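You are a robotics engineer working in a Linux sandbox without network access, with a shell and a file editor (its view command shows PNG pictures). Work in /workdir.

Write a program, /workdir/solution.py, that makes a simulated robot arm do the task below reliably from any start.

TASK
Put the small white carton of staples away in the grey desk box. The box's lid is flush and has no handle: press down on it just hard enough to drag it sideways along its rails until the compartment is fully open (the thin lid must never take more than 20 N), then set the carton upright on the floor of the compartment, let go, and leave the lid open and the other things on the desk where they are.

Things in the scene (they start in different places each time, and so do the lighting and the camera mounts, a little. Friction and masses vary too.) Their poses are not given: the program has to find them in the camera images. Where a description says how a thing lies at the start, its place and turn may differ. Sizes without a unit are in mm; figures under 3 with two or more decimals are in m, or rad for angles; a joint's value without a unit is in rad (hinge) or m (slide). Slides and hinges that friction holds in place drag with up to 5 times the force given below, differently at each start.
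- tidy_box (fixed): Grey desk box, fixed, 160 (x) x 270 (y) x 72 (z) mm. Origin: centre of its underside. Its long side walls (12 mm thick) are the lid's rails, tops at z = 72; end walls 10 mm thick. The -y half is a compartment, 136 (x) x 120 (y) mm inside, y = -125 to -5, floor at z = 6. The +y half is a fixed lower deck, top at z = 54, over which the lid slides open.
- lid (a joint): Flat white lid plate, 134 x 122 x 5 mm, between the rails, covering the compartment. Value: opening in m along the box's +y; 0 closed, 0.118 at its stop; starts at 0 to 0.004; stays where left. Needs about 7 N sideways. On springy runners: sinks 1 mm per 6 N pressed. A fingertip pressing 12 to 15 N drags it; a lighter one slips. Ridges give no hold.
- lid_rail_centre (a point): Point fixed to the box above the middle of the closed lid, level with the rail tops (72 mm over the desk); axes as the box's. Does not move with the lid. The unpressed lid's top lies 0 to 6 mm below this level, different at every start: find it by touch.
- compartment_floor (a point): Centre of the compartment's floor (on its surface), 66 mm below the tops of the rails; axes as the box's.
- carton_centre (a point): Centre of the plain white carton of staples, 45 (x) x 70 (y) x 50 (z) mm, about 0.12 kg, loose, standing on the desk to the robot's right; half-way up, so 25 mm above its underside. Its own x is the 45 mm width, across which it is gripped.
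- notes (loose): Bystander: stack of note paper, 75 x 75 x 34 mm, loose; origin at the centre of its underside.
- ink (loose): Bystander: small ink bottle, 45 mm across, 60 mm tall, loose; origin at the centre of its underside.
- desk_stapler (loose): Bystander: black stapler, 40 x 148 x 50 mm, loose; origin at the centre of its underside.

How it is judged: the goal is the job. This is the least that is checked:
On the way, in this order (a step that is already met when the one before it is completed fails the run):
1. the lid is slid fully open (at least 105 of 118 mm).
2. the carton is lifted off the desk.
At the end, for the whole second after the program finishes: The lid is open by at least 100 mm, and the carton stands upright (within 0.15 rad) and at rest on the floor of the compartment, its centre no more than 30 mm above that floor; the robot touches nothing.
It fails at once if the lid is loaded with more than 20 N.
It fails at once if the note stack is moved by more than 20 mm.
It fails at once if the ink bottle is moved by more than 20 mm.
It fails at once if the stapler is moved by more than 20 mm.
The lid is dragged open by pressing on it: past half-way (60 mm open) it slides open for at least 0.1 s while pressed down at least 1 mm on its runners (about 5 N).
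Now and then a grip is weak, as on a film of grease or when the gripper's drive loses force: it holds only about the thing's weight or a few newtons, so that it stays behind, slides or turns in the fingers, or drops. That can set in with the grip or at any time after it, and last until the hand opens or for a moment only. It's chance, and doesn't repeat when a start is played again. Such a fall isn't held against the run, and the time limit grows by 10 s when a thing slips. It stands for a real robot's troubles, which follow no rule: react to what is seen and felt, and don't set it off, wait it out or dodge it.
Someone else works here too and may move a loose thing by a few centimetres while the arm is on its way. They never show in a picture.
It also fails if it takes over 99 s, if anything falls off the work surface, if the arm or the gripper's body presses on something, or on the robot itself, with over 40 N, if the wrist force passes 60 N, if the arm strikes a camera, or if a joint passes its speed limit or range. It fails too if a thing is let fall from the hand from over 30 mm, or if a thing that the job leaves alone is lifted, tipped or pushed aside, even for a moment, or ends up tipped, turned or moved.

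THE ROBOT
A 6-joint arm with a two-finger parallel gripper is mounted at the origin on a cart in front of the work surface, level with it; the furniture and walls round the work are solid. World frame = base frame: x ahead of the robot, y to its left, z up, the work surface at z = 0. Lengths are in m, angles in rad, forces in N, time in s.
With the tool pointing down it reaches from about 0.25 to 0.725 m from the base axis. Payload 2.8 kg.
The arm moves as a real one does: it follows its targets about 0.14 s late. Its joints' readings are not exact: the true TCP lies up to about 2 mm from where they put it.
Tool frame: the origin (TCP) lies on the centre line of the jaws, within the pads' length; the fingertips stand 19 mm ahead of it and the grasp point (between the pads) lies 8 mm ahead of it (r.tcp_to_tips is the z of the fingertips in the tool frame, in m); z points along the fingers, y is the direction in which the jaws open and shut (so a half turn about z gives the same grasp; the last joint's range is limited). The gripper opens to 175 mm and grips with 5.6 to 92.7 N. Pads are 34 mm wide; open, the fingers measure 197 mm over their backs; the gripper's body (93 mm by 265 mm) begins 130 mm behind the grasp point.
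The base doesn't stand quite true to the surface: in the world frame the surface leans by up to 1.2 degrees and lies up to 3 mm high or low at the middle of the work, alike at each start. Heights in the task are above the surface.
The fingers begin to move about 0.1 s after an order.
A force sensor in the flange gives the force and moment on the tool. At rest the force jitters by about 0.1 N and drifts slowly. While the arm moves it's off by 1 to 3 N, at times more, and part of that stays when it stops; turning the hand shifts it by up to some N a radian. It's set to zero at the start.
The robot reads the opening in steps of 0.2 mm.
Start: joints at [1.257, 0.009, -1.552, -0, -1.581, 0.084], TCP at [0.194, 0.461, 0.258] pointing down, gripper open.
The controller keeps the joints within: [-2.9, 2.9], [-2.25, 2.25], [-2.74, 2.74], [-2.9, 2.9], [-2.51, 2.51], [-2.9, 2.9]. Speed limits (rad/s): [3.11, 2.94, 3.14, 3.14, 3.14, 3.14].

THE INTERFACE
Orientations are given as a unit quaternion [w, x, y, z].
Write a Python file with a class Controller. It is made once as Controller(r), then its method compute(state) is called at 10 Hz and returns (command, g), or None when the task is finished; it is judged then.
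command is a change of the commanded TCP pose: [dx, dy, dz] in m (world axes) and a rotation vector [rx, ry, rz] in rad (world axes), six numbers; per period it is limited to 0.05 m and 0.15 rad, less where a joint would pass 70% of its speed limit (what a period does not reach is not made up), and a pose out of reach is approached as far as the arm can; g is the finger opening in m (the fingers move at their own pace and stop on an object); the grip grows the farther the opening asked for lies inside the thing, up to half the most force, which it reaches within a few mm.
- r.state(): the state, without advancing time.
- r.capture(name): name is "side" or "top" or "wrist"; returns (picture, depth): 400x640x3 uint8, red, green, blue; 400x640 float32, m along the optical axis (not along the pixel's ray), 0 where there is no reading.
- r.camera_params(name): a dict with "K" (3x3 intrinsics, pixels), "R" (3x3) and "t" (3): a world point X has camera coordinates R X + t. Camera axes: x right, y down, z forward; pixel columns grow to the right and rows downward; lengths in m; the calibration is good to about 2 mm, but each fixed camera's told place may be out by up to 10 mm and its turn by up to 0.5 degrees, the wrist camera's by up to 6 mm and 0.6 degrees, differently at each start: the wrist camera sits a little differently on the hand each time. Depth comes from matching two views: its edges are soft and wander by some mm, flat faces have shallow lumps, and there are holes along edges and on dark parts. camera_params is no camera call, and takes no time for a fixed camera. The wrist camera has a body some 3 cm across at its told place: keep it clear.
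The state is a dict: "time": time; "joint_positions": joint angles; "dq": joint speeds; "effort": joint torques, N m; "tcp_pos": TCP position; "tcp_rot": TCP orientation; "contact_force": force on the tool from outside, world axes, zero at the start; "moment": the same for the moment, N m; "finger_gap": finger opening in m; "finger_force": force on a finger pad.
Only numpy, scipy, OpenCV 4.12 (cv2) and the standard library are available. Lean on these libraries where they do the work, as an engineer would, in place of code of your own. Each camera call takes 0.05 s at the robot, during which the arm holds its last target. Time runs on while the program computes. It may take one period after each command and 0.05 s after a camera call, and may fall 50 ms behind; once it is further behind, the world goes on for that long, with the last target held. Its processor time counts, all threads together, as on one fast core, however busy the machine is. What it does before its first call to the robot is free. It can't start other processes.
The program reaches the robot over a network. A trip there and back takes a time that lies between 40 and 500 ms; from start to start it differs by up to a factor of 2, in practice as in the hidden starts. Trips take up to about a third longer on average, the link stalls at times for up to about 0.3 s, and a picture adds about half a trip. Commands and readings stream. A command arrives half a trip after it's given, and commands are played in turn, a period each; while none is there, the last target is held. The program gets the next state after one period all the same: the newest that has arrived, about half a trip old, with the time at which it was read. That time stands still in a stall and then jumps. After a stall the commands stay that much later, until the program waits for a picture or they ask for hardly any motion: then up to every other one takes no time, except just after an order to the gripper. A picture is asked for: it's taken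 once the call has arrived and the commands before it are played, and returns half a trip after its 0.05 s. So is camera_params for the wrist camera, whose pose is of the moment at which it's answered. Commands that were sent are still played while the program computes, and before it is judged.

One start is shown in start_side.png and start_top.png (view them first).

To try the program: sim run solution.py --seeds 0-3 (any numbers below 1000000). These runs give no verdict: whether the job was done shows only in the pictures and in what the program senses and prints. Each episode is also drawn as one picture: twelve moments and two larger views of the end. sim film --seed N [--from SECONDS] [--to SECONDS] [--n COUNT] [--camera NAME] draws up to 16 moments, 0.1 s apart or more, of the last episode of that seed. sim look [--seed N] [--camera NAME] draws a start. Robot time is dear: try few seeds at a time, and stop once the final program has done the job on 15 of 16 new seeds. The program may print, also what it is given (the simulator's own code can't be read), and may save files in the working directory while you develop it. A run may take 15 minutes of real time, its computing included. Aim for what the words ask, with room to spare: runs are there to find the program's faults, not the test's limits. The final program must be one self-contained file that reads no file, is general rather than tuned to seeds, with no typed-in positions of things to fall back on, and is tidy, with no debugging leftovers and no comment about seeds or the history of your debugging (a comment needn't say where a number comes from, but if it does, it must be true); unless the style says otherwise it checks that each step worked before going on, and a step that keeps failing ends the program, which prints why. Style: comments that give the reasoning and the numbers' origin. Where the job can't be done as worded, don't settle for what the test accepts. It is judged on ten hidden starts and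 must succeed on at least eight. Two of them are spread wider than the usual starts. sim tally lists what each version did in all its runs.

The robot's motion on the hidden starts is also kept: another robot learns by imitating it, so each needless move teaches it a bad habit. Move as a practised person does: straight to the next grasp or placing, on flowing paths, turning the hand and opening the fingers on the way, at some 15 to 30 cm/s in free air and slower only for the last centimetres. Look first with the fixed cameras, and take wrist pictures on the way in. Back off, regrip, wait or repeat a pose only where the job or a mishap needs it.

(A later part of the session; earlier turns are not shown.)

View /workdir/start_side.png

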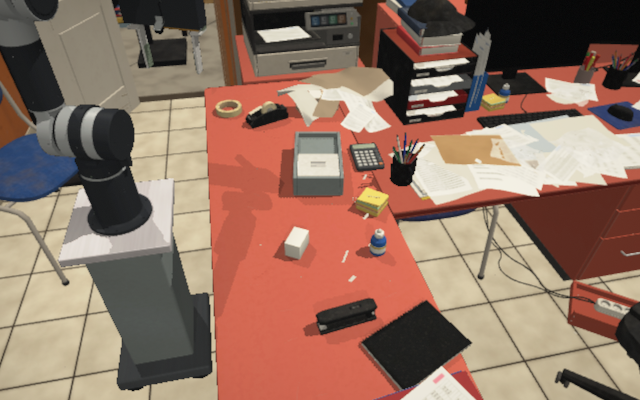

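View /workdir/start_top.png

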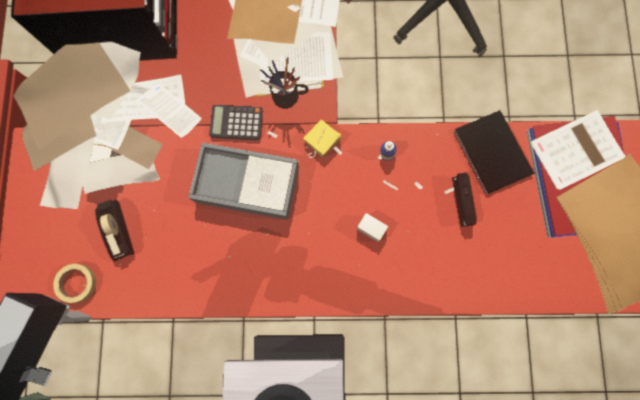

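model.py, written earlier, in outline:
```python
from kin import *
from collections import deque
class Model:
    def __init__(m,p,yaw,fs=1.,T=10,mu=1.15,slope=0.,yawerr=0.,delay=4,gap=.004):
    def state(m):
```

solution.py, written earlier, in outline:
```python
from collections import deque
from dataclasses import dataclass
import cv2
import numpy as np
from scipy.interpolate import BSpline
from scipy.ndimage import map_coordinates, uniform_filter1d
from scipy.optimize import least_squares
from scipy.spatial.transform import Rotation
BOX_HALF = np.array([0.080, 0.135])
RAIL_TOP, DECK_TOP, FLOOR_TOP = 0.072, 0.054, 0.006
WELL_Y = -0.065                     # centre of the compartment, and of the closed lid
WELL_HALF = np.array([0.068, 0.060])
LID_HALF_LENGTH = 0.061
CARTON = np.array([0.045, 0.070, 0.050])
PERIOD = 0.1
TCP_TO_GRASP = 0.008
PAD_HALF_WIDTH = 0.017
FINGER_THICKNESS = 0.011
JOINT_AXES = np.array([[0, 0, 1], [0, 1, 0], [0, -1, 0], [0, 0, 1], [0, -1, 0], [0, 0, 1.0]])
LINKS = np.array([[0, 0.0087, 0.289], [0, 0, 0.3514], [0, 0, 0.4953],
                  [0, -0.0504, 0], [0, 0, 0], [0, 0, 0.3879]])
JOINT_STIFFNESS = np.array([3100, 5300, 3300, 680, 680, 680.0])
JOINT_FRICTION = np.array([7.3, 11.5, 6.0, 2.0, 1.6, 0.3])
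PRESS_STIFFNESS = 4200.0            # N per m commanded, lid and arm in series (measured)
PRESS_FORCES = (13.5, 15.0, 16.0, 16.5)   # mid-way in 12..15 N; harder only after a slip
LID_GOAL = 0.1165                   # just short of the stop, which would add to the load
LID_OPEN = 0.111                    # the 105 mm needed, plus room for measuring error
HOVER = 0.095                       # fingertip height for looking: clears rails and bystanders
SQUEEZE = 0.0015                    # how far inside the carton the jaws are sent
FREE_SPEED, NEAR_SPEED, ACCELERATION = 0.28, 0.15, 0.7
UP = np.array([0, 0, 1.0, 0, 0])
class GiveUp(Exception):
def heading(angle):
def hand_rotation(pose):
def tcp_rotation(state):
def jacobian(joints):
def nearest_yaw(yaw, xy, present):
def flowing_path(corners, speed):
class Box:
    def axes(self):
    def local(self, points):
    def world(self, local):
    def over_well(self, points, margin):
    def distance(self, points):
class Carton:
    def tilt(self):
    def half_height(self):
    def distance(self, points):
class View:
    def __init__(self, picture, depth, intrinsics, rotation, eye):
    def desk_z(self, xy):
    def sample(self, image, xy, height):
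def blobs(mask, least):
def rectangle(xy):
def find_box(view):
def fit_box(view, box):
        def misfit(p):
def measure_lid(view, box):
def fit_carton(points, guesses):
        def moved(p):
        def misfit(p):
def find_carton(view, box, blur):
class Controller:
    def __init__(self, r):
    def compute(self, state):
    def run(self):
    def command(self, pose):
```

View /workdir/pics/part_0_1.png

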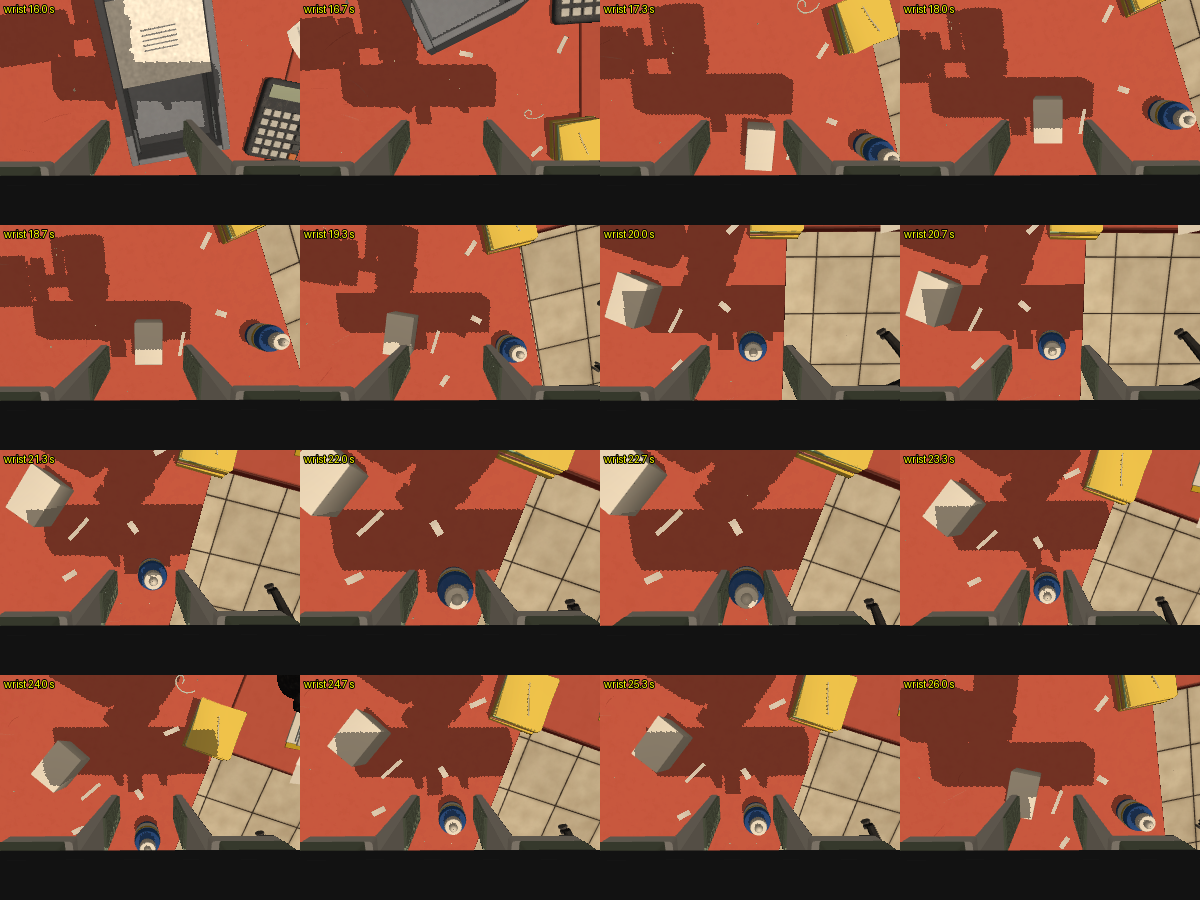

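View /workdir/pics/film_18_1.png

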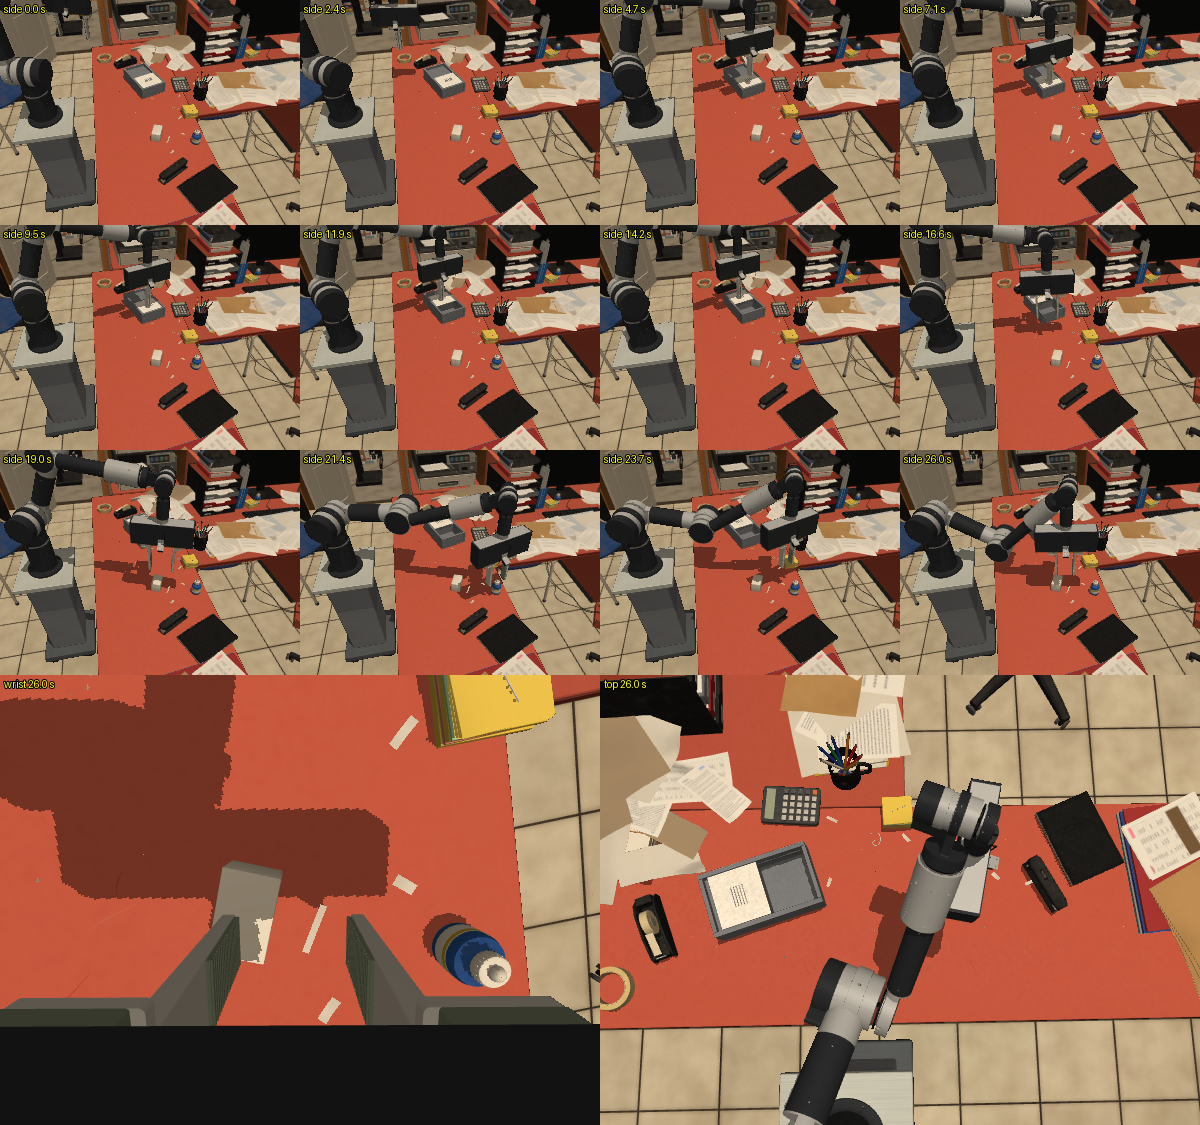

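```bash
cd /workdir; cat > replay.py <<'E'
import sys,pickle; from model import *; from scipy.optimize import least_squares
from multiprocessing import Pool
np.set_printoptions(precision=1,suppress=True,linewidth=300)
def go(s):
    log,pics,par=pickle.load(open('data/run%s.pkl'%s,'rb'));xy,yaw=pics[-1][4];u=np.array([-np.sin(yaw),np.cos(yaw)])
    N=np.array([2*l[1]['finger_force'] for l in log]);c=np.argmax(N>.2);e=[i for i in range(c,len(log)) if 'wrist' in log[i][0]][0]
    L=log[c-9:e];t=np.array([l[1]['time'] for l in L]);t=t-np.median(t-.1*np.arange(len(t)));F=np.array([l[1]['contact_force'] for l in L]);F-=F[4:9].mean(0)
    Y=np.c_[N[c-9:e],-F[:,:2]@u,u[0]*F[:,1]-u[1]*F[:,0]];ef=log[c][1]['effort']
    def sim(x):
        m=Model(L[0][2][:3],yaw+np.pi/2,T=x[7],mu=1.0,gap=x[0]*1e-3,slope=x[1]*1e-3,yawerr=x[3]*1e-3,delay=0)
        m.f=m.f*[1,x[4],x[5],1,x[6],1];m.I=m.f*[np.clip(ef[0]/7.3,-1,1),1,-1,0,1,-1]
        for l in L[1:]:m.step(l[4][0])
        G=np.array(m.log);return np.column_stack([np.interp(t-x[2],G[:,0],G[:,j]) for j in(1,2,3)])
    x0=np.array([(L[0][2][2]-log[c][1]['tcp_pos'][2])*1e3+.8,-5,.35,0,1,1,1,12.3])
    f=least_squares(lambda x:np.r_[((sim(x-10)-Y)*[1,.4,.4]).ravel(),(x-10-x0)[4:7]*3],x0+10,diff_step=2e-3,x_scale=[.3,3,.05,5,.1,.1,.1,1],loss='soft_l1',max_nfev=25);x=f.x-10
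    return f'S{s} yaw {np.degrees(yaw):.0f} eff {ef} gap,slope,delay,yaw,f2,f3,f5,T {x.round(2).tolist()} rms {(sim(x)-Y).std(0).round(2).tolist()}\n{Y[8:,0]}\n{sim(x)[8:,0]}'
if __name__=='__main__':print('\n'.join(Pool(4).map(go,sys.argv[1:])))
E
export OPENBLAS_NUM_THREADS=1; python3 replay.py 2 3; python3 - <<'E'
import pickle,numpy as np
np.set_printoptions(precision=1,suppress=True,linewidth=250)
for s in (2,3):
  log,pics,par=pickle.load(open('data/run%d.pkl'%s,'rb'))
  for tag,st,p,b,o in log:
    if 'press' in tag or (s==3 and abs(st['time']-16.7)<.06): print(tag,'%.2f'%st['time'],p[:3]*1e3,st['tcp_pos']*1e3,'%.1f'%(2*st['finger_force']))
  for n,o,st,m,b in pics[2:]:
    nx=[l[1] for l in log if l[1]['time']>st['time']+.1]
    if nx:print(st['time'],st['tcp_pos']*1e3,(nx[0]['tcp_pos']-st['tcp_pos'])*1e3,st['dq']*1e3)
E
```

```text
S2 yaw -16 eff [ -6.6 -28.9  18.5  -0.4   1.6  -0.3] gap,slope,delay,yaw,f2,f3,f5,T [2.74, -5.06, 0.38, -6.35, 1.0, 1.1, 1.03, 12.34] rms [0.21, 0.61, 0.42]
[ 0.   0.5  2.8  4.9  7.1  7.5  7.5  7.5  7.5  7.5  7.5  8.1 10.3 11.4 11.1 11.2 11.1 10.3 10.4 10.8 11.4 12.1 12.4 12.4 12.1 11.8 11.8 11.9 12.2 12.5 12.7 12.8 12.7 12.4 12.1 12.1 12.3 12.5 12.8 13.  13.  12.9 12.7]
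[ 0.   0.7  3.   5.2  6.9  7.2  7.2  7.2  7.2  7.2  7.5  8.6 10.8 11.9 11.7 11.4 11.2 10.2 10.3 10.7 11.4 12.2 12.6 12.5 12.1 11.7 11.6 11.7 12.2 12.7 12.8 12.8 12.6 12.3 12.2 12.1 12.5 12.8 13.1 13.1 13.  12.8 12.6]
S3 yaw 4 eff [  7.6 -25.5  18.2  -1.3   1.5   0.3] gap,slope,delay,yaw,f2,f3,f5,T [1.29, -6.55, 0.55, -6.43, 1.0, 1.03, 1.06, 12.32] rms [0.19, 0.35, 0.27]
[ 0.2  1.   2.2  4.   5.6  7.4  9.   9.1  9.1  9.2  9.2  9.2  9.1  9.5  9.2  9.5 10.5 11.2 11.9 12.3 12.8 13.4 13.9 14.3 14.6 14.4 14.  14.  14.  14.  13.8 13.9 13.9 14.  13.9 14.  14.  14.1 14.1 14.1 14.2 14.2 14.2]
[ 0.1  0.6  2.4  3.9  5.4  7.1  8.7  8.9  8.9  8.9  8.9  8.9  9.2  9.6  9.8 10.2 11.  11.5 11.9 12.3 12.9 13.5 14.  14.4 14.5 14.3 14.  13.9 14.  13.9 13.8 13.9 13.9 14.  13.9 14.  14.  14.1 14.1 14.1 14.2 14.2 14.1]
press 5.06 [601.3  11.1  88.4] [601.4  11.5 101.6] 0.0
press 5.18 [601.3  11.1  88.4] [600.9  11.4  92.3] 0.0
press 5.26 [601.3  11.1  87.8] [601.1  11.4  90. ] 0.0
press 5.39 [601.3  11.1  87.2] [601.6  11.5  89.4] 0.0
press 5.48 [601.3  11.1  86.6] [601.7  11.5  89.3] 0.0
press 5.55 [601.3  11.1  86. ] [601.6  11.5  89.2] 0.0
press 5.68 [601.3  11.1  85.7] [601.6  11.5  88.9] 0.0
press 5.78 [601.3  11.1  85.2] [601.6  11.5  88.4] 0.0
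press 5.88 [601.3  11.1  84.6] [601.5  11.5  87.6] 0.0
press 5.97 [601.3  11.1  84. ] [601.4  11.4  86.9] 0.0
press 6.08 [601.3  11.1  83.4] [601.4  11.5  86.4] 0.0
press 6.19 [601.3  11.1  82.8] [601.4  11.5  85.9] 0.0
press 6.27 [601.3  11.1  82.3] [601.5  11.5  85.5] 0.0
press 6.38 [601.3  11.1  81.7] [601.4  11.4  84.8] 0.0
press 6.47 [601.3  11.1  81.1] [601.4  11.5  84.3] 0.0
press 6.59 [601.3  11.1  80.5] [601.4  11.5  83.5] 0.0
press 6.68 [601.3  11.1  79.9] [601.4  11.5  83. ] 0.0
press 6.78 [601.3  11.1  79.9] [601.4  11.5  82.5] 0.5
press 6.88 [601.3  11.1  79.9] [601.4  11.4  82.1] 2.8
press 6.98 [601.3  11.1  79.9] [601.4  11.4  81.7] 4.9
4.1917 [607.3  12.4 150.6] [ 0.1 -0.  -0.4] [-0.3  5.4  4.6  0.2 -0.6 -1.3]
11.4667 [634.5 121.4  79.6] [0. 0. 0.] [-0.3 -0.2  0.2  0.1  0.   0.5]
13.575 [642.4 148.3  79.2] [0. 0. 0.] [ 0.4 -0.7  0.4 -0.5 -1.6  0.5]
16.425 [ 485.2 -198.8  111.6] [ 0.  -0.1 -0.1] [-1.9 -1.  -4.  -0.1  7.7 -8.3]
20.35 [606.2  26.4 133.5] [ 0.   0.3 -0.2] [ 5.6  7.4  5.5 -0.6 -0.4 12.3]
press 5.14 [568.1  70.6  90.9] [571.7  65.1 121.4] 0.0
press 5.28 [568.1  70.6  90.9] [568.8  69.  105.6] 0.0
press 5.38 [568.1  70.6  90.9] [568.   70.4  97.4] 0.0
press 5.48 [568.1  70.6  90.3] [568.   70.8  93.3] 0.0
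press 5.59 [568.1  70.6  89.7] [568.2  70.9  91.8] 0.0
press 5.70 [568.1  70.6  89.1] [568.4  70.9  91.8] 0.0
press 5.79 [568.1  70.6  88.5] [568.4  71.   91.7] 0.0
press 5.88 [568.1  70.6  88.4] [568.4  71.   91.6] 0.0
press 5.99 [568.1  70.6  88.2] [568.4  71.   91.4] 0.0
press 6.06 [568.1  70.6  87.9] [568.4  71.   91.1] 0.0
press 6.16 [568.1  70.6  87.3] [568.3  71.   90.3] 0.0
press 6.27 [568.1  70.6  86.7] [568.2  71.   89.6] 0.0
press 6.38 [568.1  70.6  86.1] [568.2  71.   89.1] 0.0
press 6.48 [568.1  70.6  85.7] [568.2  71.   88.9] 0.0
press 6.59 [568.1  70.6  85.4] [568.2  71.   88.6] 0.0
press 6.67 [568.1  70.6  85. ] [568.3  71.   88.3] 0.0
press 6.78 [568.1  70.6  84.4] [568.2  71.   87.6] 0.0
press 6.87 [568.1  70.6  83.9] [568.2  71.   87.1] 0.0
press 6.93 [568.1  70.6  83.5] [568.2  71.   86.7] 0.0
press 7.08 [568.1  70.6  83. ] [568.2  71.   86.2] 0.0
press 7.14 [568.1  70.6  82.8] [568.2  71.   86. ] 0.0
press 7.29 [568.1  70.6  82.2] [568.2  71.   85.4] 0.0
press 7.32 [568.1  70.6  82. ] [568.2  71.   85.2] 0.0
press 7.50 [568.1  70.6  81.4] [568.2  71.   84.2] 0.0
press 7.60 [568.1  70.6  80.8] [568.2  71.   83.8] 0.2
press 7.67 [568.1  70.6  80.8] [568.2  71.   83.6] 1.0
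press 7.78 [568.1  70.6  80.8] [568.2  71.   83.4] 2.2
press 7.89 [568.1  70.6  80.8] [568.2  71.   83.1] 4.0
hover 16.68 [ 534.8 -226.6  122.7] [544.7 -47.4 135.4] 0.0
4.3833 [573.4  61.4 139.7] [ 0.1 -0.  -0.3] [-3.   6.   5.   7.2  2.5 -1. ]
12.5583 [562.1 183.7  80.6] [-0.  0. -0.] [ 0.4 -0.8 -0.5 -0.9 -1.8  0.6]
14.575 [561.4 196.2  80.3] [ 0. -0.  0.] [ 0.2  0.6 -1.2 -0.7  0.7 -0. ]
18.2667 [ 528.3 -343.2  115.3] [-0.1 -0.2 -0.1] [-2.6  2.7  3.4  0.5  0.9 -0.4]
23.2083 [567.4  85.1 131.9] [-0.   0.3 -0.1] [ 3.7  1.7  1.3  0.1 -0.9  1.2]
```

```bash
cd /workdir; cat > tune.py <<'E'
from model import *; import solution as S
from multiprocessing import Pool
np.set_printoptions(precision=1,suppress=True,linewidth=220)
D=dict(F=14.,v=.0035,ramp=8,g=.4,gs=.3,mem=6,eps=.0003,rate=1.,pre=2,pull=11.,prate=4.,pstart=2,corr=1.,fs=1.03,blind=6,j5=1.,ki=0.)
def run(a):
    i,P=a;r=np.random.RandomState(i);np.random.seed(i);by=r.uniform(-.42,.42);yaw=np.pi/2+by;u=S.heading(yaw);v=S.heading(by);xy=np.array([r.uniform(.42,.65),r.uniform(0,.22)])-.085*u
    m=Model([*xy,.09],yaw,T=12.35,mu=1.,slope=r.randn()*.004,yawerr=r.randn()*.005,delay=r.randint(2,8),gap=.001,fs=1.03+.06*r.randn(6))
    m.I[0]*=r.uniform(-1,1) if i%3==0 else r.choice([-1,1]);m.I[3]=r.uniform(-2,0)
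    c=S.Controller(None);c.pose=np.r_[xy,.09,yaw,0];c.sent=(c.pose[:3].copy(),S.hand_rotation(c.pose))
    def cmd(d): m.step(c.command(c.pose+np.r_[d,0,0])[0]);c.state=m.state()
    J=S.jacobian(m.q);C=(J[:3]/S.JOINT_STIFFNESS)@J[:3].T;k=1/(1/6000+1/np.linalg.inv(C)[2,2])
    dep=.001+(P['F']+r.randn()*.5)/k
    for j in range(7):cmd(np.array([0,0,-dep/7]))
    start=np.sign(np.linalg.solve(J,[0,0,-1,0,0,0]))*[0,1,1,0,1,0];start[0]=np.clip(c.state['effort'][0]/7.3,-1,1);lean=start.copy();pull=0
    dist=.1145;st=np.convolve(np.ones(int(dist/P['v'])+1),np.ones(P['ramp']));un=deque([np.zeros(2)],maxlen=P['mem']);d=np.r_[u,0];sl=0
    for n,step in enumerate(np.r_[np.zeros(P['pre']),st*dist/st.sum()]):
        s=c.state;e=np.array([2*s['finger_force']-P['F'],s['contact_force'][:2]@v])/4200-sum(un)
        x=e*[P['g'],P['gs']]*(n>=P['blind']);un.append(x);corr=np.r_[x[1]*v,x[0]];sl+=P['ki']*x[0]
        J=S.jacobian(s['joint_positions']);t=np.linalg.solve(J,np.r_[max(step,.002*(n<8))*d+corr*P['corr'],0,0,0])*[1,1,1,0,P['j5'],0]
        lean=np.clip(lean+np.clip(t/P['eps'],-P['rate'],P['rate']),-1,1);pull=min(P['pull'],pull+P['prate']*(n>=P['pstart']))
        c.bias=J@((P['fs']*S.JOINT_FRICTION*(lean-start)+pull*d@J[:3])/S.JOINT_STIFFNESS);cmd(step*(d+[0,0,sl])+corr)
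    for j in range(9):cmd(np.zeros(3))
    L=np.array(m.log)
    return L,np.array([L[:,1].max(),np.linalg.norm(L[:,1:4],axis=1).max(),114.5-L[-1,4],by,*xy])
def ev(pool,n=120,**k):
    R=np.array([x[1] for x in pool.map(run,[(i,{**D,**k}) for i in range(n)])])
    print(k,'N',np.percentile(R[:,0],[50,95,100]),'tot',np.percentile(R[:,1],[50,95,100]),'>20: %.2f'%(R[:,1]>20).mean(),'short',np.percentile(R[:,2],[5,50,90,100]),'>5: %.2f'%(R[:,2]>5).mean(),flush=True);return R
if __name__=='__main__':
    pool=Pool(4);ev(pool)
    for k,vs in dict(F=[13.6],v=[.0025,.005],ramp=[4,14],g=[.2,.7],gs=[.1,.6],mem=[4,8],eps=[.0001,.001],rate=[.5,2],pre=[1,4],pull=[6,9,13],prate=[2,6],pstart=[1,4],corr=[0],fs=[.95,1.1],blind=[4,9],j5=[0],ki=[10,25]).items():
        for x in vs:ev(pool,**{k:x})
E
export OPENBLAS_NUM_THREADS=1; time python3 tune.py
```

```text
{} N [14.7 18.  21.2] tot [19.5 23.7 27.3] >20: 0.32 short [-0.   0.9 16.1 38. ] >5: 0.27
{'F': 13.6} N [14.3 17.4 20.6] tot [19.2 22.6 26.5] >20: 0.24 short [ 0.1  1.9 22.5 49.1] >5: 0.38
{'v': 0.0025} N [14.8 18.5 26.1] tot [19.6 23.4 29.8] >20: 0.40 short [-0.1  1.  22.8 43.3] >5: 0.31
{'v': 0.005} N [14.7 17.2 18.1] tot [19.5 22.6 24.7] >20: 0.28 short [ 0.1  1.  13.8 40.4] >5: 0.24
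{'ramp': 4} N [14.7 17.3 19.5] tot [19.7 22.6 24.9] >20: 0.32 short [ 0.2  1.1 20.  45.4] >5: 0.26
{'ramp': 14} N [14.8 18.2 21.6] tot [19.6 23.  26.9] >20: 0.33 short [-0.1  0.9 12.  36.2] >5: 0.28
{'g': 0.2} N [14.5 16.4 17.8] tot [19.5 21.9 24.7] >20: 0.27 short [-0.   0.9  9.9 28.5] >5: 0.17
{'g': 0.7} N [15.5 27.1 43.1] tot [20.  30.5 45.8] >20: 0.51 short [-0.   2.1 25.6 51.8] >5: 0.42
{'gs': 0.1} N [14.5 15.9 16.4] tot [19.4 21.3 22.5] >20: 0.20 short [ 0.   0.7  7.9 25.1] >5: 0.15
{'gs': 0.6} N [16.5 21.4 24.8] tot [21.6 27.1 31.2] >20: 0.69 short [ 0.2 11.3 40.8 55.2] >5: 0.61
{'mem': 4} N [14.7 16.8 18.7] tot [19.5 22.1 24.7] >20: 0.28 short [-0.   0.8  8.3 29.2] >5: 0.18
{'mem': 8} N [14.9 20.2 20.7] tot [19.6 25.6 27.6] >20: 0.39 short [ 0.1  1.8 18.9 46.6] >5: 0.37
{'eps': 0.0001} N [14.7 17.8 21.7] tot [19.5 23.  27.5] >20: 0.30 short [-0.   0.8 20.1 41. ] >5: 0.26
{'eps': 0.001} N [14.8 17.4 18.1] tot [19.7 22.8 24.3] >20: 0.38 short [-0.   1.1 13.5 42.5] >5: 0.26
{'rate': 0.5} N [14.8 17.  18.5] tot [19.6 22.1 24.1] >20: 0.33 short [-0.   1.  14.  38.9] >5: 0.26
{'rate': 2} N [14.7 18.  21.3] tot [19.5 23.2 27.3] >20: 0.33 short [-0.   0.9 15.1 38. ] >5: 0.25
{'pre': 1} N [14.8 18.1 22. ] tot [19.7 23.4 27.1] >20: 0.38 short [ 0.2  1.4 22.  38.9] >5: 0.33
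{'pre': 4} N [14.7 17.7 19.5] tot [19.5 23.1 24.2] >20: 0.31 short [-0.1  0.6 12.7 35.3] >5: 0.22
{'pull': 6} N [14.9 18.  20.8] tot [19.7 23.3 26.4] >20: 0.36 short [ 1.2  2.6 20.2 32.2] >5: 0.38
{'pull': 9} N [14.7 18.  21.2] tot [19.5 23.3 27.3] >20: 0.31 short [ 0.4  1.4 17.3 35.1] >5: 0.27
{'pull': 13} N [14.7 18.  21.3] tot [19.5 23.4 27.4] >20: 0.30 short [-0.4  0.7 16.3 42.3] >5: 0.28
{'prate': 2} N [14.9 17.9 21.6] tot [19.6 23.4 26.9] >20: 0.36 short [ 0.4  2.  19.4 43.5] >5: 0.35
{'prate': 6} N [14.6 17.5 20.8] tot [19.5 22.8 27. ] >20: 0.31 short [-0.1  0.6 14.1 31.9] >5: 0.23
{'pstart': 1} N [14.6 17.7 19.8] tot [19.5 23.  26. ] >20: 0.29 short [-0.1  0.7 14.  31. ] >5: 0.23
{'pstart': 4} N [14.9 18.1 21.5] tot [19.7 23.  26.9] >20: 0.42 short [ 0.6  3.3 21.3 45.3] >5: 0.44
{'corr': 0} N [14.7 16.2 17. ] tot [19.5 21.  22.3] >20: 0.27 short [-0.1  0.8  8.3 38.7] >5: 0.18
{'fs': 0.95} N [15.  16.8 17.9] tot [19.8 22.2 24. ] >20: 0.38 short [ 0.1  0.8 11.7 37.5] >5: 0.18
{'fs': 1.1} N [14.6 18.4 21.3] tot [19.4 23.4 27.9] >20: 0.32 short [-0.1  1.3 24.6 48.1] >5: 0.37
{'blind': 4} N [15.2 17.8 19.2] tot [20.  23.  24.2] >20: 0.49 short [ 0.   1.  13.1 42.6] >5: 0.22
{'blind': 9} N [14.6 17.6 18.9] tot [19.5 23.  24.2] >20: 0.31 short [-0.   0.9 15.6 40.1] >5: 0.28
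{'j5': 0} N [15.2 17.1 18.3] tot [20.7 22.6 23.8] >20: 0.70 short [-1.1  1.2 22.1 45. ] >5: 0.38
{'ki': 10} N [14.8 18.1 20.8] tot [19.6 23.6 26.7] >20: 0.31 short [-0.1  0.9 13.1 23.5] >5: 0.25
{'ki': 25} N [14.9 18.3 19.9] tot [19.7 23.1 25.8] >20: 0.38 short [-0.1  0.9 10.2 22.3] >5: 0.23

real	3m0.:00s
user	11m9.478s
sys	0m0.345s
```

```bash
cd /workdir; export OPENBLAS_NUM_THREADS=1; cat > tune2.py <<'E'
from tune import *
import tune
if __name__=='__main__':
    D.update(gs=.08,g=.25,mem=5,prate=6,pstart=1,pre=3,v=.004)
    pool=Pool(4);R=ev(pool)
    for i in list(np.argsort(-R[:,1])[:5])+list(np.argsort(-R[:,2])[:3]):
        L=run((i,D))[0];print(i,R[i].round(2).tolist());print(' N',L[10:52,1]);print(' L',L[10:52,3])
    for k,vs in dict(F=[13.7],v=[.003,.005],gs=[0],g=[.15,.4],corr=[0,.4],fs=[1,1.08],j5=[.3],eps=[.0001,.0006],pull=[12.5]).items():
        for x in vs:ev(pool,**{k:x})
E
python3 tune2.py
```

```text
{} N [14.5 15.8 16.7] tot [19.4 21.2 22.2] >20: 0.19 short [-0.1  0.5  5.6 43.5] >5: 0.12
100 [16.67, 22.25, 1.57, 0.04, 0.49, 0.01]
 N [14.1 14.5 14.5 14.5 14.5 14.5 14.4 14.1 13.8 13.6 13.4 13.3 13.3 13.4 13.4 13.4 13.4 13.8 15.8 16.4 16.5 16.6 16.7 15.4 13.9 13.1 12.6 12.2 12.2 12.5 12.8 13.2 13.5 13.8 13.9 14.  14.1 14.1 14.  13.9 13.9 13.9]
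 L [ 3.8  4.   4.3  4.4  4.2  4.2  4.4  3.9  3.2  2.8  2.3  1.8  2.1  2.3  2.1  1.5  0.7  0.6  4.7  7.7  7.9  8.   8.   5.   1.7  1.   0.2 -0.4 -0.6 -0.7 -0.5 -0.2  0.2  0.5  0.9  1.   1.   1.   0.9  0.7  0.7  0.7]
73 [16.05, 22.18, 0.79, 0.12, 0.55, 0.03]
 N [14.3 14.2 13.8 13.8 13.7 13.8 13.8 13.8 13.8 13.8 13.9 13.9 13.9 14.  14.  14.  14.  14.  14.  14.  14.  14.  14.  13.9 13.2 15.4 16.  15.8 15.9 14.9 14.  13.6 13.3 13.2 13.5 13.7 13.8 13.8 13.6 13.5 13.5 13.5]
 L [4.1 4.4 4.4 4.2 4.3 4.3 4.2 4.1 4.1 4.  4.1 4.2 4.2 4.2 4.3 4.3 4.3 4.3 4.4 4.1 3.9 3.5 2.8 1.8 5.1 8.5 9.  8.3 8.5 5.8 4.4 4.1 3.8 3.7 3.8 3.8 3.7 3.5 3.1 3.  3.  3. ]
54 [15.86, 22.14, 8.38, -0.07, 0.5, -0.04]
 N [13.4 13.4 13.4 13.5 13.2 12.9 12.9 13.  13.1 13.2 13.2 13.2 13.2 13.2 13.2 13.1 13.1 15.  15.7 15.8 15.9 14.9 13.6 12.5 11.6 11.4 11.7 12.2 12.7 13.2 13.5 13.7 13.9 13.8 13.6 13.4 13.4 13.3 13.2 13.2 13.2 13.2]
 L [ 3.7  3.9  4.   3.7  4.   3.8  3.6  3.4  3.3  3.2  3.2  3.   2.7  2.3  1.7  1.   1.2  7.   9.1  9.3  9.3  6.9  4.   1.9  0.3 -0.1 -0.1  0.   0.4  0.9  1.6  2.3  2.8  2.6  1.8  1.5  1.3  0.9  0.6  0.6  0.6  0.6]
103 [15.8, 21.66, 4.65, -0.06, 0.46, -0.05]
 N [10.9 13.5 13.9 13.9 13.9 14.  14.  14.1 14.1 14.  14.  14.  14.  14.  14.  14.1 14.1 14.1 14.1 14.1 14.1 13.8 12.6 14.7 15.2 15.2 15.3 15.6 15.8 15.5 15.  14.2 13.7 13.3 13.  12.7 12.4 12.1 12.  12.  12.1 12.2]
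 L [ 3.   3.7  3.8  3.9  4.   3.8  3.9  4.   3.6  3.3  3.1  3.   3.   3.   3.   2.9  2.   0.6 -0.  -0.8 -1.8 -2.1  2.5  7.2  7.5  7.7  8.   8.6  8.2  7.7  6.9  5.2  4.3  3.8  3.2  2.5  1.8  0.7 -0.1 -0.4 -0.1 -0.1]
94 [16.04, 21.65, 13.26, 0.18, 0.58, 0.07]
 N [10.5 12.9 13.3 13.2 13.  13.  12.9 12.9 13.  13.  13.  13.  13.  12.9 12.9 12.8 12.8 12.7 12.7 12.6 12.5 12.4 12.2 12.1 12.  11.8 12.  15.1 15.8 15.8 15.9 16.  16.  14.6 13.  12.2 11.8 11.6 11.5 11.6 11.8 11.9]
 L [ 3.   3.6  3.8  4.1  4.1  3.8  3.7  3.7  3.5  3.3  3.1  2.9  2.7  2.5  2.2  2.1  1.8  1.6  1.4  1.2  0.9  0.5 -0.1 -0.6 -1.  -1.2 -1.4  3.9  7.8  7.8  7.7  7.7  7.1  3.7  0.6 -0.3 -0.6 -0.6 -0.7 -0.7 -0.7 -0.6]
0 [14.37, 19.99, 43.47, 0.04, 0.59, 0.05]
 N [ 5.8  8.3 10.8 13.2 13.5 13.5 13.5 13.5 13.6 13.7 14.2 14.3 14.2 14.1 14.1 14.2 14.4 14.3 13.8 13.3 13.1 12.9 12.6 12.2 11.5 11.1 11.1 11.1 11.1 11.1 11.1 11.1 11.3 11.5 11.8 11.9 12.1 12.2 12.4 12.6 12.8 13. ]
 L [1.6 2.3 3.  3.7 3.8 3.6 3.5 3.6 3.8 4.2 3.7 4.2 4.4 4.6 5.1 5.8 6.4 6.1 4.7 4.  3.8 3.7 3.3 2.1 0.6 0.3 0.3 0.3 0.3 0.1 0.1 0.1 0.1 0.2 0.3 0.3 0.3 0.3 0.4 0.5 0.5 0.6]
25 [14.12, 18.76, 15.2, 0.31, 0.58, -0.02]
 N [ 5.4  7.7 10.1 12.5 12.8 12.8 12.7 12.2 11.8 11.5 11.9 11.9 11.8 11.7 11.7 11.8 12.1 12.4 12.7 12.8 13.  13.2 13.4 13.6 13.8 13.9 13.9 14.  14.  14.1 14.1 14.1 14.1 14.  14.  14.  14.  14.  13.9 13.9 13.8 13.8]
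 L [ 1.4  2.1  2.6  3.2  3.3  3.6  3.9  3.3  3.   2.   1.4  0.9  0.5  0.2  0.1  0.   0.1  0.1  0.2  0.2  0.3  0.3  0.3  0.4  0.4  0.4  0.3  0.3  0.3  0.3  0.2  0.2  0.1  0.1  0.   0.  -0.1 -0.1 -0.2 -0.3 -0.4 -0.4]
94 [16.04, 21.65, 13.26, 0.18, 0.58, 0.07]
 N [10.5 12.9 13.3 13.2 13.  13.  12.9 12.9 13.  13.  13.  13.  13.  12.9 12.9 12.8 12.8 12.7 12.7 12.6 12.5 12.4 12.2 12.1 12.  11.8 12.  15.1 15.8 15.8 15.9 16.  16.  14.6 13.  12.2 11.8 11.6 11.5 11.6 11.8 11.9]
 L [ 3.   3.6  3.8  4.1  4.1  3.8  3.7  3.7  3.5  3.3  3.1  2.9  2.7  2.5  2.2  2.1  1.8  1.6  1.4  1.2  0.9  0.5 -0.1 -0.6 -1.  -1.2 -1.4  3.9  7.8  7.8  7.7  7.7  7.1  3.7  0.6 -0.3 -0.6 -0.6 -0.7 -0.7 -0.7 -0.6]
{'F': 13.7} N [14.2 15.6 16.5] tot [19.2 21.  22.1] >20: 0.13 short [-0.1  0.5 11.  53.3] >5: 0.20
{'v': 0.003} N [14.4 16.  16.5] tot [19.3 21.2 22.5] >20: 0.19 short [-0.2  0.4  3.8 24.6] >5: 0.09
{'v': 0.005} N [14.6 15.9 16.5] tot [19.5 21.3 22.4] >20: 0.22 short [ 0.   0.5  9.3 53.9] >5: 0.15
{'gs': 0} N [14.7 16.  17.5] tot [20.  21.8 22.9] >20: 0.48 short [ 0.2  1.1 11.2 50.5] >5: 0.22
{'g': 0.15} N [14.5 15.7 16.5] tot [19.4 21.2 22.2] >20: 0.17 short [-0.1  0.5  7.4 54.6] >5: 0.15
{'g': 0.4} N [14.5 15.9 16.6] tot [19.4 21.3 22.1] >20: 0.22 short [-0.1  0.5  5.3 30. ] >5: 0.11
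{'corr': 0} N [14.5 15.7 16.7] tot [19.4 21.  22.1] >20: 0.17 short [-0.1  0.5  2.5 36.5] >5: 0.07
{'corr': 0.4} N [14.5 15.7 16.3] tot [19.4 21.  22.3] >20: 0.18 short [-0.1  0.5  4.8 36.6] >5: 0.10
{'fs': 1} N [14.6 15.7 16.6] tot [19.5 21.  22.1] >20: 0.23 short [-0.   0.5  4.1 43.3] >5: 0.09
{'fs': 1.08} N [14.4 16.2 16.8] tot [19.3 21.5 23.1] >20: 0.16 short [-0.2  0.4  8.  44. ] >5: 0.17
{'j5': 0.3} N [14.6 16.  16.6] tot [19.6 21.5 23. ] >20: 0.32 short [-0.1  0.5  4.8 49.5] >5: 0.10
{'eps': 0.0001} N [14.5 15.5 16.2] tot [19.4 21.  21.9] >20: 0.17 short [-0.1  0.5  5.4 38.5] >5: 0.11
{'eps': 0.0006} N [14.6 16.1 16.7] tot [19.5 21.7 22.5] >20: 0.22 short [-0.1  0.5  5.3 47.8] >5: 0.12
{'pull': 12.5} N [14.5 15.8 16.7] tot [19.4 21.3 22.2] >20: 0.20 short [-0.4  0.2  5.9 44.9] >5: 0.12
```

```bash
cd /workdir; export OPENBLAS_NUM_THREADS=1; python3 - <<'E'
s=open('tune.py').read()
s=s.replace("J=S.jacobian(s['joint_positions']);t=","J=S.jacobian(qp);qp=qp+np.linalg.solve(J,np.r_[step*d,0,0,0]);t=").replace("pull=0\n","pull=0;qp=m.q.copy()\n")
open('tune.py','w').write(s)
s=open('tune2.py').read()
s=s.replace("v=.004)","v=.0035,corr=0,eps=.0002)").replace("F=[13.7],v=[.003,.005],gs=[0],g=[.15,.4],corr=[0,.4],fs=[1,1.08],j5=[.3],eps=[.0001,.0006],pull=[12.5]","F=[13.7],v=[.0025,.0045],gs=[.2],g=[.15,.45],corr=[1],fs=[1.07],eps=[.00005,.0005]").replace('[:5]','[:4]').replace('[:3]','[:1]')
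open('tune2.py','w').write(s)
E
python3 tune2.py
```

```text
{} N [14.4 15.1 15.3] tot [19.2 19.8 20.1] >20: 0.02 short [-0.1  0.4  1.  21. ] >5: 0.06
6 [15.3, 20.1, 0.35, 0.33, 0.52, 0.1]
 N [13.8 13.8 13.9 14.1 14.7 15.3 15.3 15.3 15.1 14.9 14.8 14.7 14.6 14.7 14.7 14.7 14.7 14.7 14.6 14.6 14.6 14.6 14.6 14.6 14.6 14.6 14.6 14.6 14.6 14.6 14.7 14.8 14.7 14.4 14.  13.5 13.5 13.4 13.2 13.1 13.  12.9]
 L [3.9 4.1 4.2 4.  4.1 4.1 4.  3.9 3.8 3.7 3.6 3.6 3.6 3.7 3.7 3.7 3.7 3.7 3.7 3.7 3.7 3.7 3.7 3.7 3.7 3.8 3.9 3.9 4.  4.8 4.9 4.4 4.1 4.3 4.4 4.7 4.7 4.2 3.4 2.7 2.2 1.6]
77 [15.2, 20.04, 0.81, 0.35, 0.6, 0.09]
 N [14.4 14.5 14.7 15.2 15.2 15.  14.7 14.5 14.3 14.3 14.3 14.3 14.2 14.2 14.1 14.  13.9 13.9 13.9 13.9 13.9 13.9 13.8 13.8 13.8 13.8 13.8 13.8 13.7 13.7 13.7 13.7 13.7 13.7 13.7 13.7 13.7 13.7 13.7 13.6 13.6 13.6]
 L [4.4 4.7 4.2 4.2 4.2 4.  3.8 3.6 3.5 3.4 3.4 3.4 3.3 3.2 3.2 3.1 3.1 3.  3.  3.  2.9 2.9 2.9 2.8 2.8 2.8 2.8 2.7 2.7 2.6 2.6 2.6 2.6 2.6 2.6 2.5 2.4 2.4 2.3 2.2 2.1 2. ]
88 [15.14, 19.97, 0.65, 0.12, 0.55, 0.03]
 N [ 6.2  8.8 11.5 14.1 14.5 14.5 14.5 14.7 14.7 14.7 15.1 15.1 14.8 14.6 14.5 14.3 14.3 14.3 14.2 14.  13.9 13.9 13.9 14.  14.  13.6 13.6 13.6 13.7 13.8 13.8 13.8 13.8 13.9 14.  14.1 14.1 14.1 14.1 14.1 14.1 14.2]
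 L [1.7 2.5 3.2 3.9 4.1 4.1 4.2 4.1 4.1 4.1 4.1 3.9 3.7 3.5 3.4 3.3 3.2 3.1 3.  2.9 2.8 2.8 2.7 2.  1.3 1.4 1.4 1.4 1.6 1.7 1.7 1.7 1.7 1.7 1.8 1.7 1.7 1.7 1.7 1.7 1.7 1.7]
93 [15.03, 19.95, 0.31, 0.09, 0.58, -0.02]
 N [ 9.1 11.8 14.5 14.9 14.9 15.  15.  15.  15.  14.9 14.7 14.5 14.3 14.2 14.1 14.  13.9 13.8 13.7 13.7 13.7 13.7 13.7 13.7 13.7 13.7 13.8 13.8 13.8 13.8 13.8 13.8 13.8 13.8 14.  14.1 14.2 14.2 14.3 14.4 14.4 14.4]
 L [2.6 3.3 4.1 4.2 4.4 4.6 4.4 4.4 4.4 4.2 4.  3.8 3.6 3.4 3.3 3.2 3.  2.9 2.8 2.7 2.6 2.6 2.5 2.4 2.4 2.3 2.3 2.3 2.2 2.2 2.2 1.6 0.8 0.3 0.5 0.7 0.8 1.  1.3 1.3 1.4 1.3]
0 [13.8, 18.77, 21.02, 0.04, 0.59, 0.05]
 N [ 5.8  8.3 10.8 13.2 13.5 13.5 13.5 13.5 13.5 13.6 13.8 13.6 13.4 13.2 13.2 13.1 13.2 13.3 13.3 13.3 13.3 13.2 13.2 13.2 13.2 13.1 13.  12.9 12.9 12.8 12.8 12.7 12.5 12.4 12.2 12.  11.8 11.7 11.6 11.6 11.6 11.7]
 L [1.6 2.3 3.  3.7 3.8 3.6 3.5 3.5 3.7 3.9 2.9 2.4 2.1 2.1 2.3 2.7 2.9 3.1 3.6 3.7 3.7 3.7 3.8 3.7 3.7 3.7 3.6 3.5 3.4 3.4 3.3 3.1 2.8 2.4 1.9 1.3 0.9 0.5 0.3 0.2 0.1 0. ]
{'F': 13.7} N [14.1 14.8 15. ] tot [19.  19.6 19.9] >20: 0.00 short [-0.1  0.4  9.3 37.6] >5: 0.13
{'v': 0.0025} N [14.3 15.1 15.5] tot [19.1 19.8 20. ] >20: 0.02 short [-0.2  0.3  0.9 13.2] >5: 0.03
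{'v': 0.0045} N [14.4 15.1 15.3] tot [19.3 19.9 20.5] >20: 0.03 short [-0.1  0.5  2.8 42.1] >5: 0.10
{'gs': 0.2} N [14.4 15.1 15.9] tot [19.2 19.9 20.3] >20: 0.03 short [-0.2  0.4  1.6 23. ] >5: 0.06
{'g': 0.15} N [14.3 15.1 15.3] tot [19.2 19.8 20.1] >20: 0.02 short [-0.1  0.4  2.2 41.5] >5: 0.09
{'g': 0.45} N [14.4 15.2 15.5] tot [19.3 19.9 20.3] >20: 0.04 short [-0.1  0.4  1.   7.6] >5: 0.03
{'corr': 1} N [14.4 15.1 15.4] tot [19.2 19.8 20.8] >20: 0.03 short [-0.1  0.4  0.9 22.8] >5: 0.05
{'fs': 1.07} N [14.2 14.9 15.4] tot [19.1 19.7 19.9] >20: 0.00 short [-0.2  0.3  4.6 20.1] >5: 0.09
{'eps': 5e-05} N [14.3 15.1 15.5] tot [19.2 19.9 20.1] >20: 0.02 short [-0.1  0.4  1.  21.9] >5: 0.07
{'eps': 0.0005} N [14.4 15.2 15.6] tot [19.2 20.  20.4] >20: 0.04 short [-0.1  0.4  0.9 20.6] >5: 0.06
```

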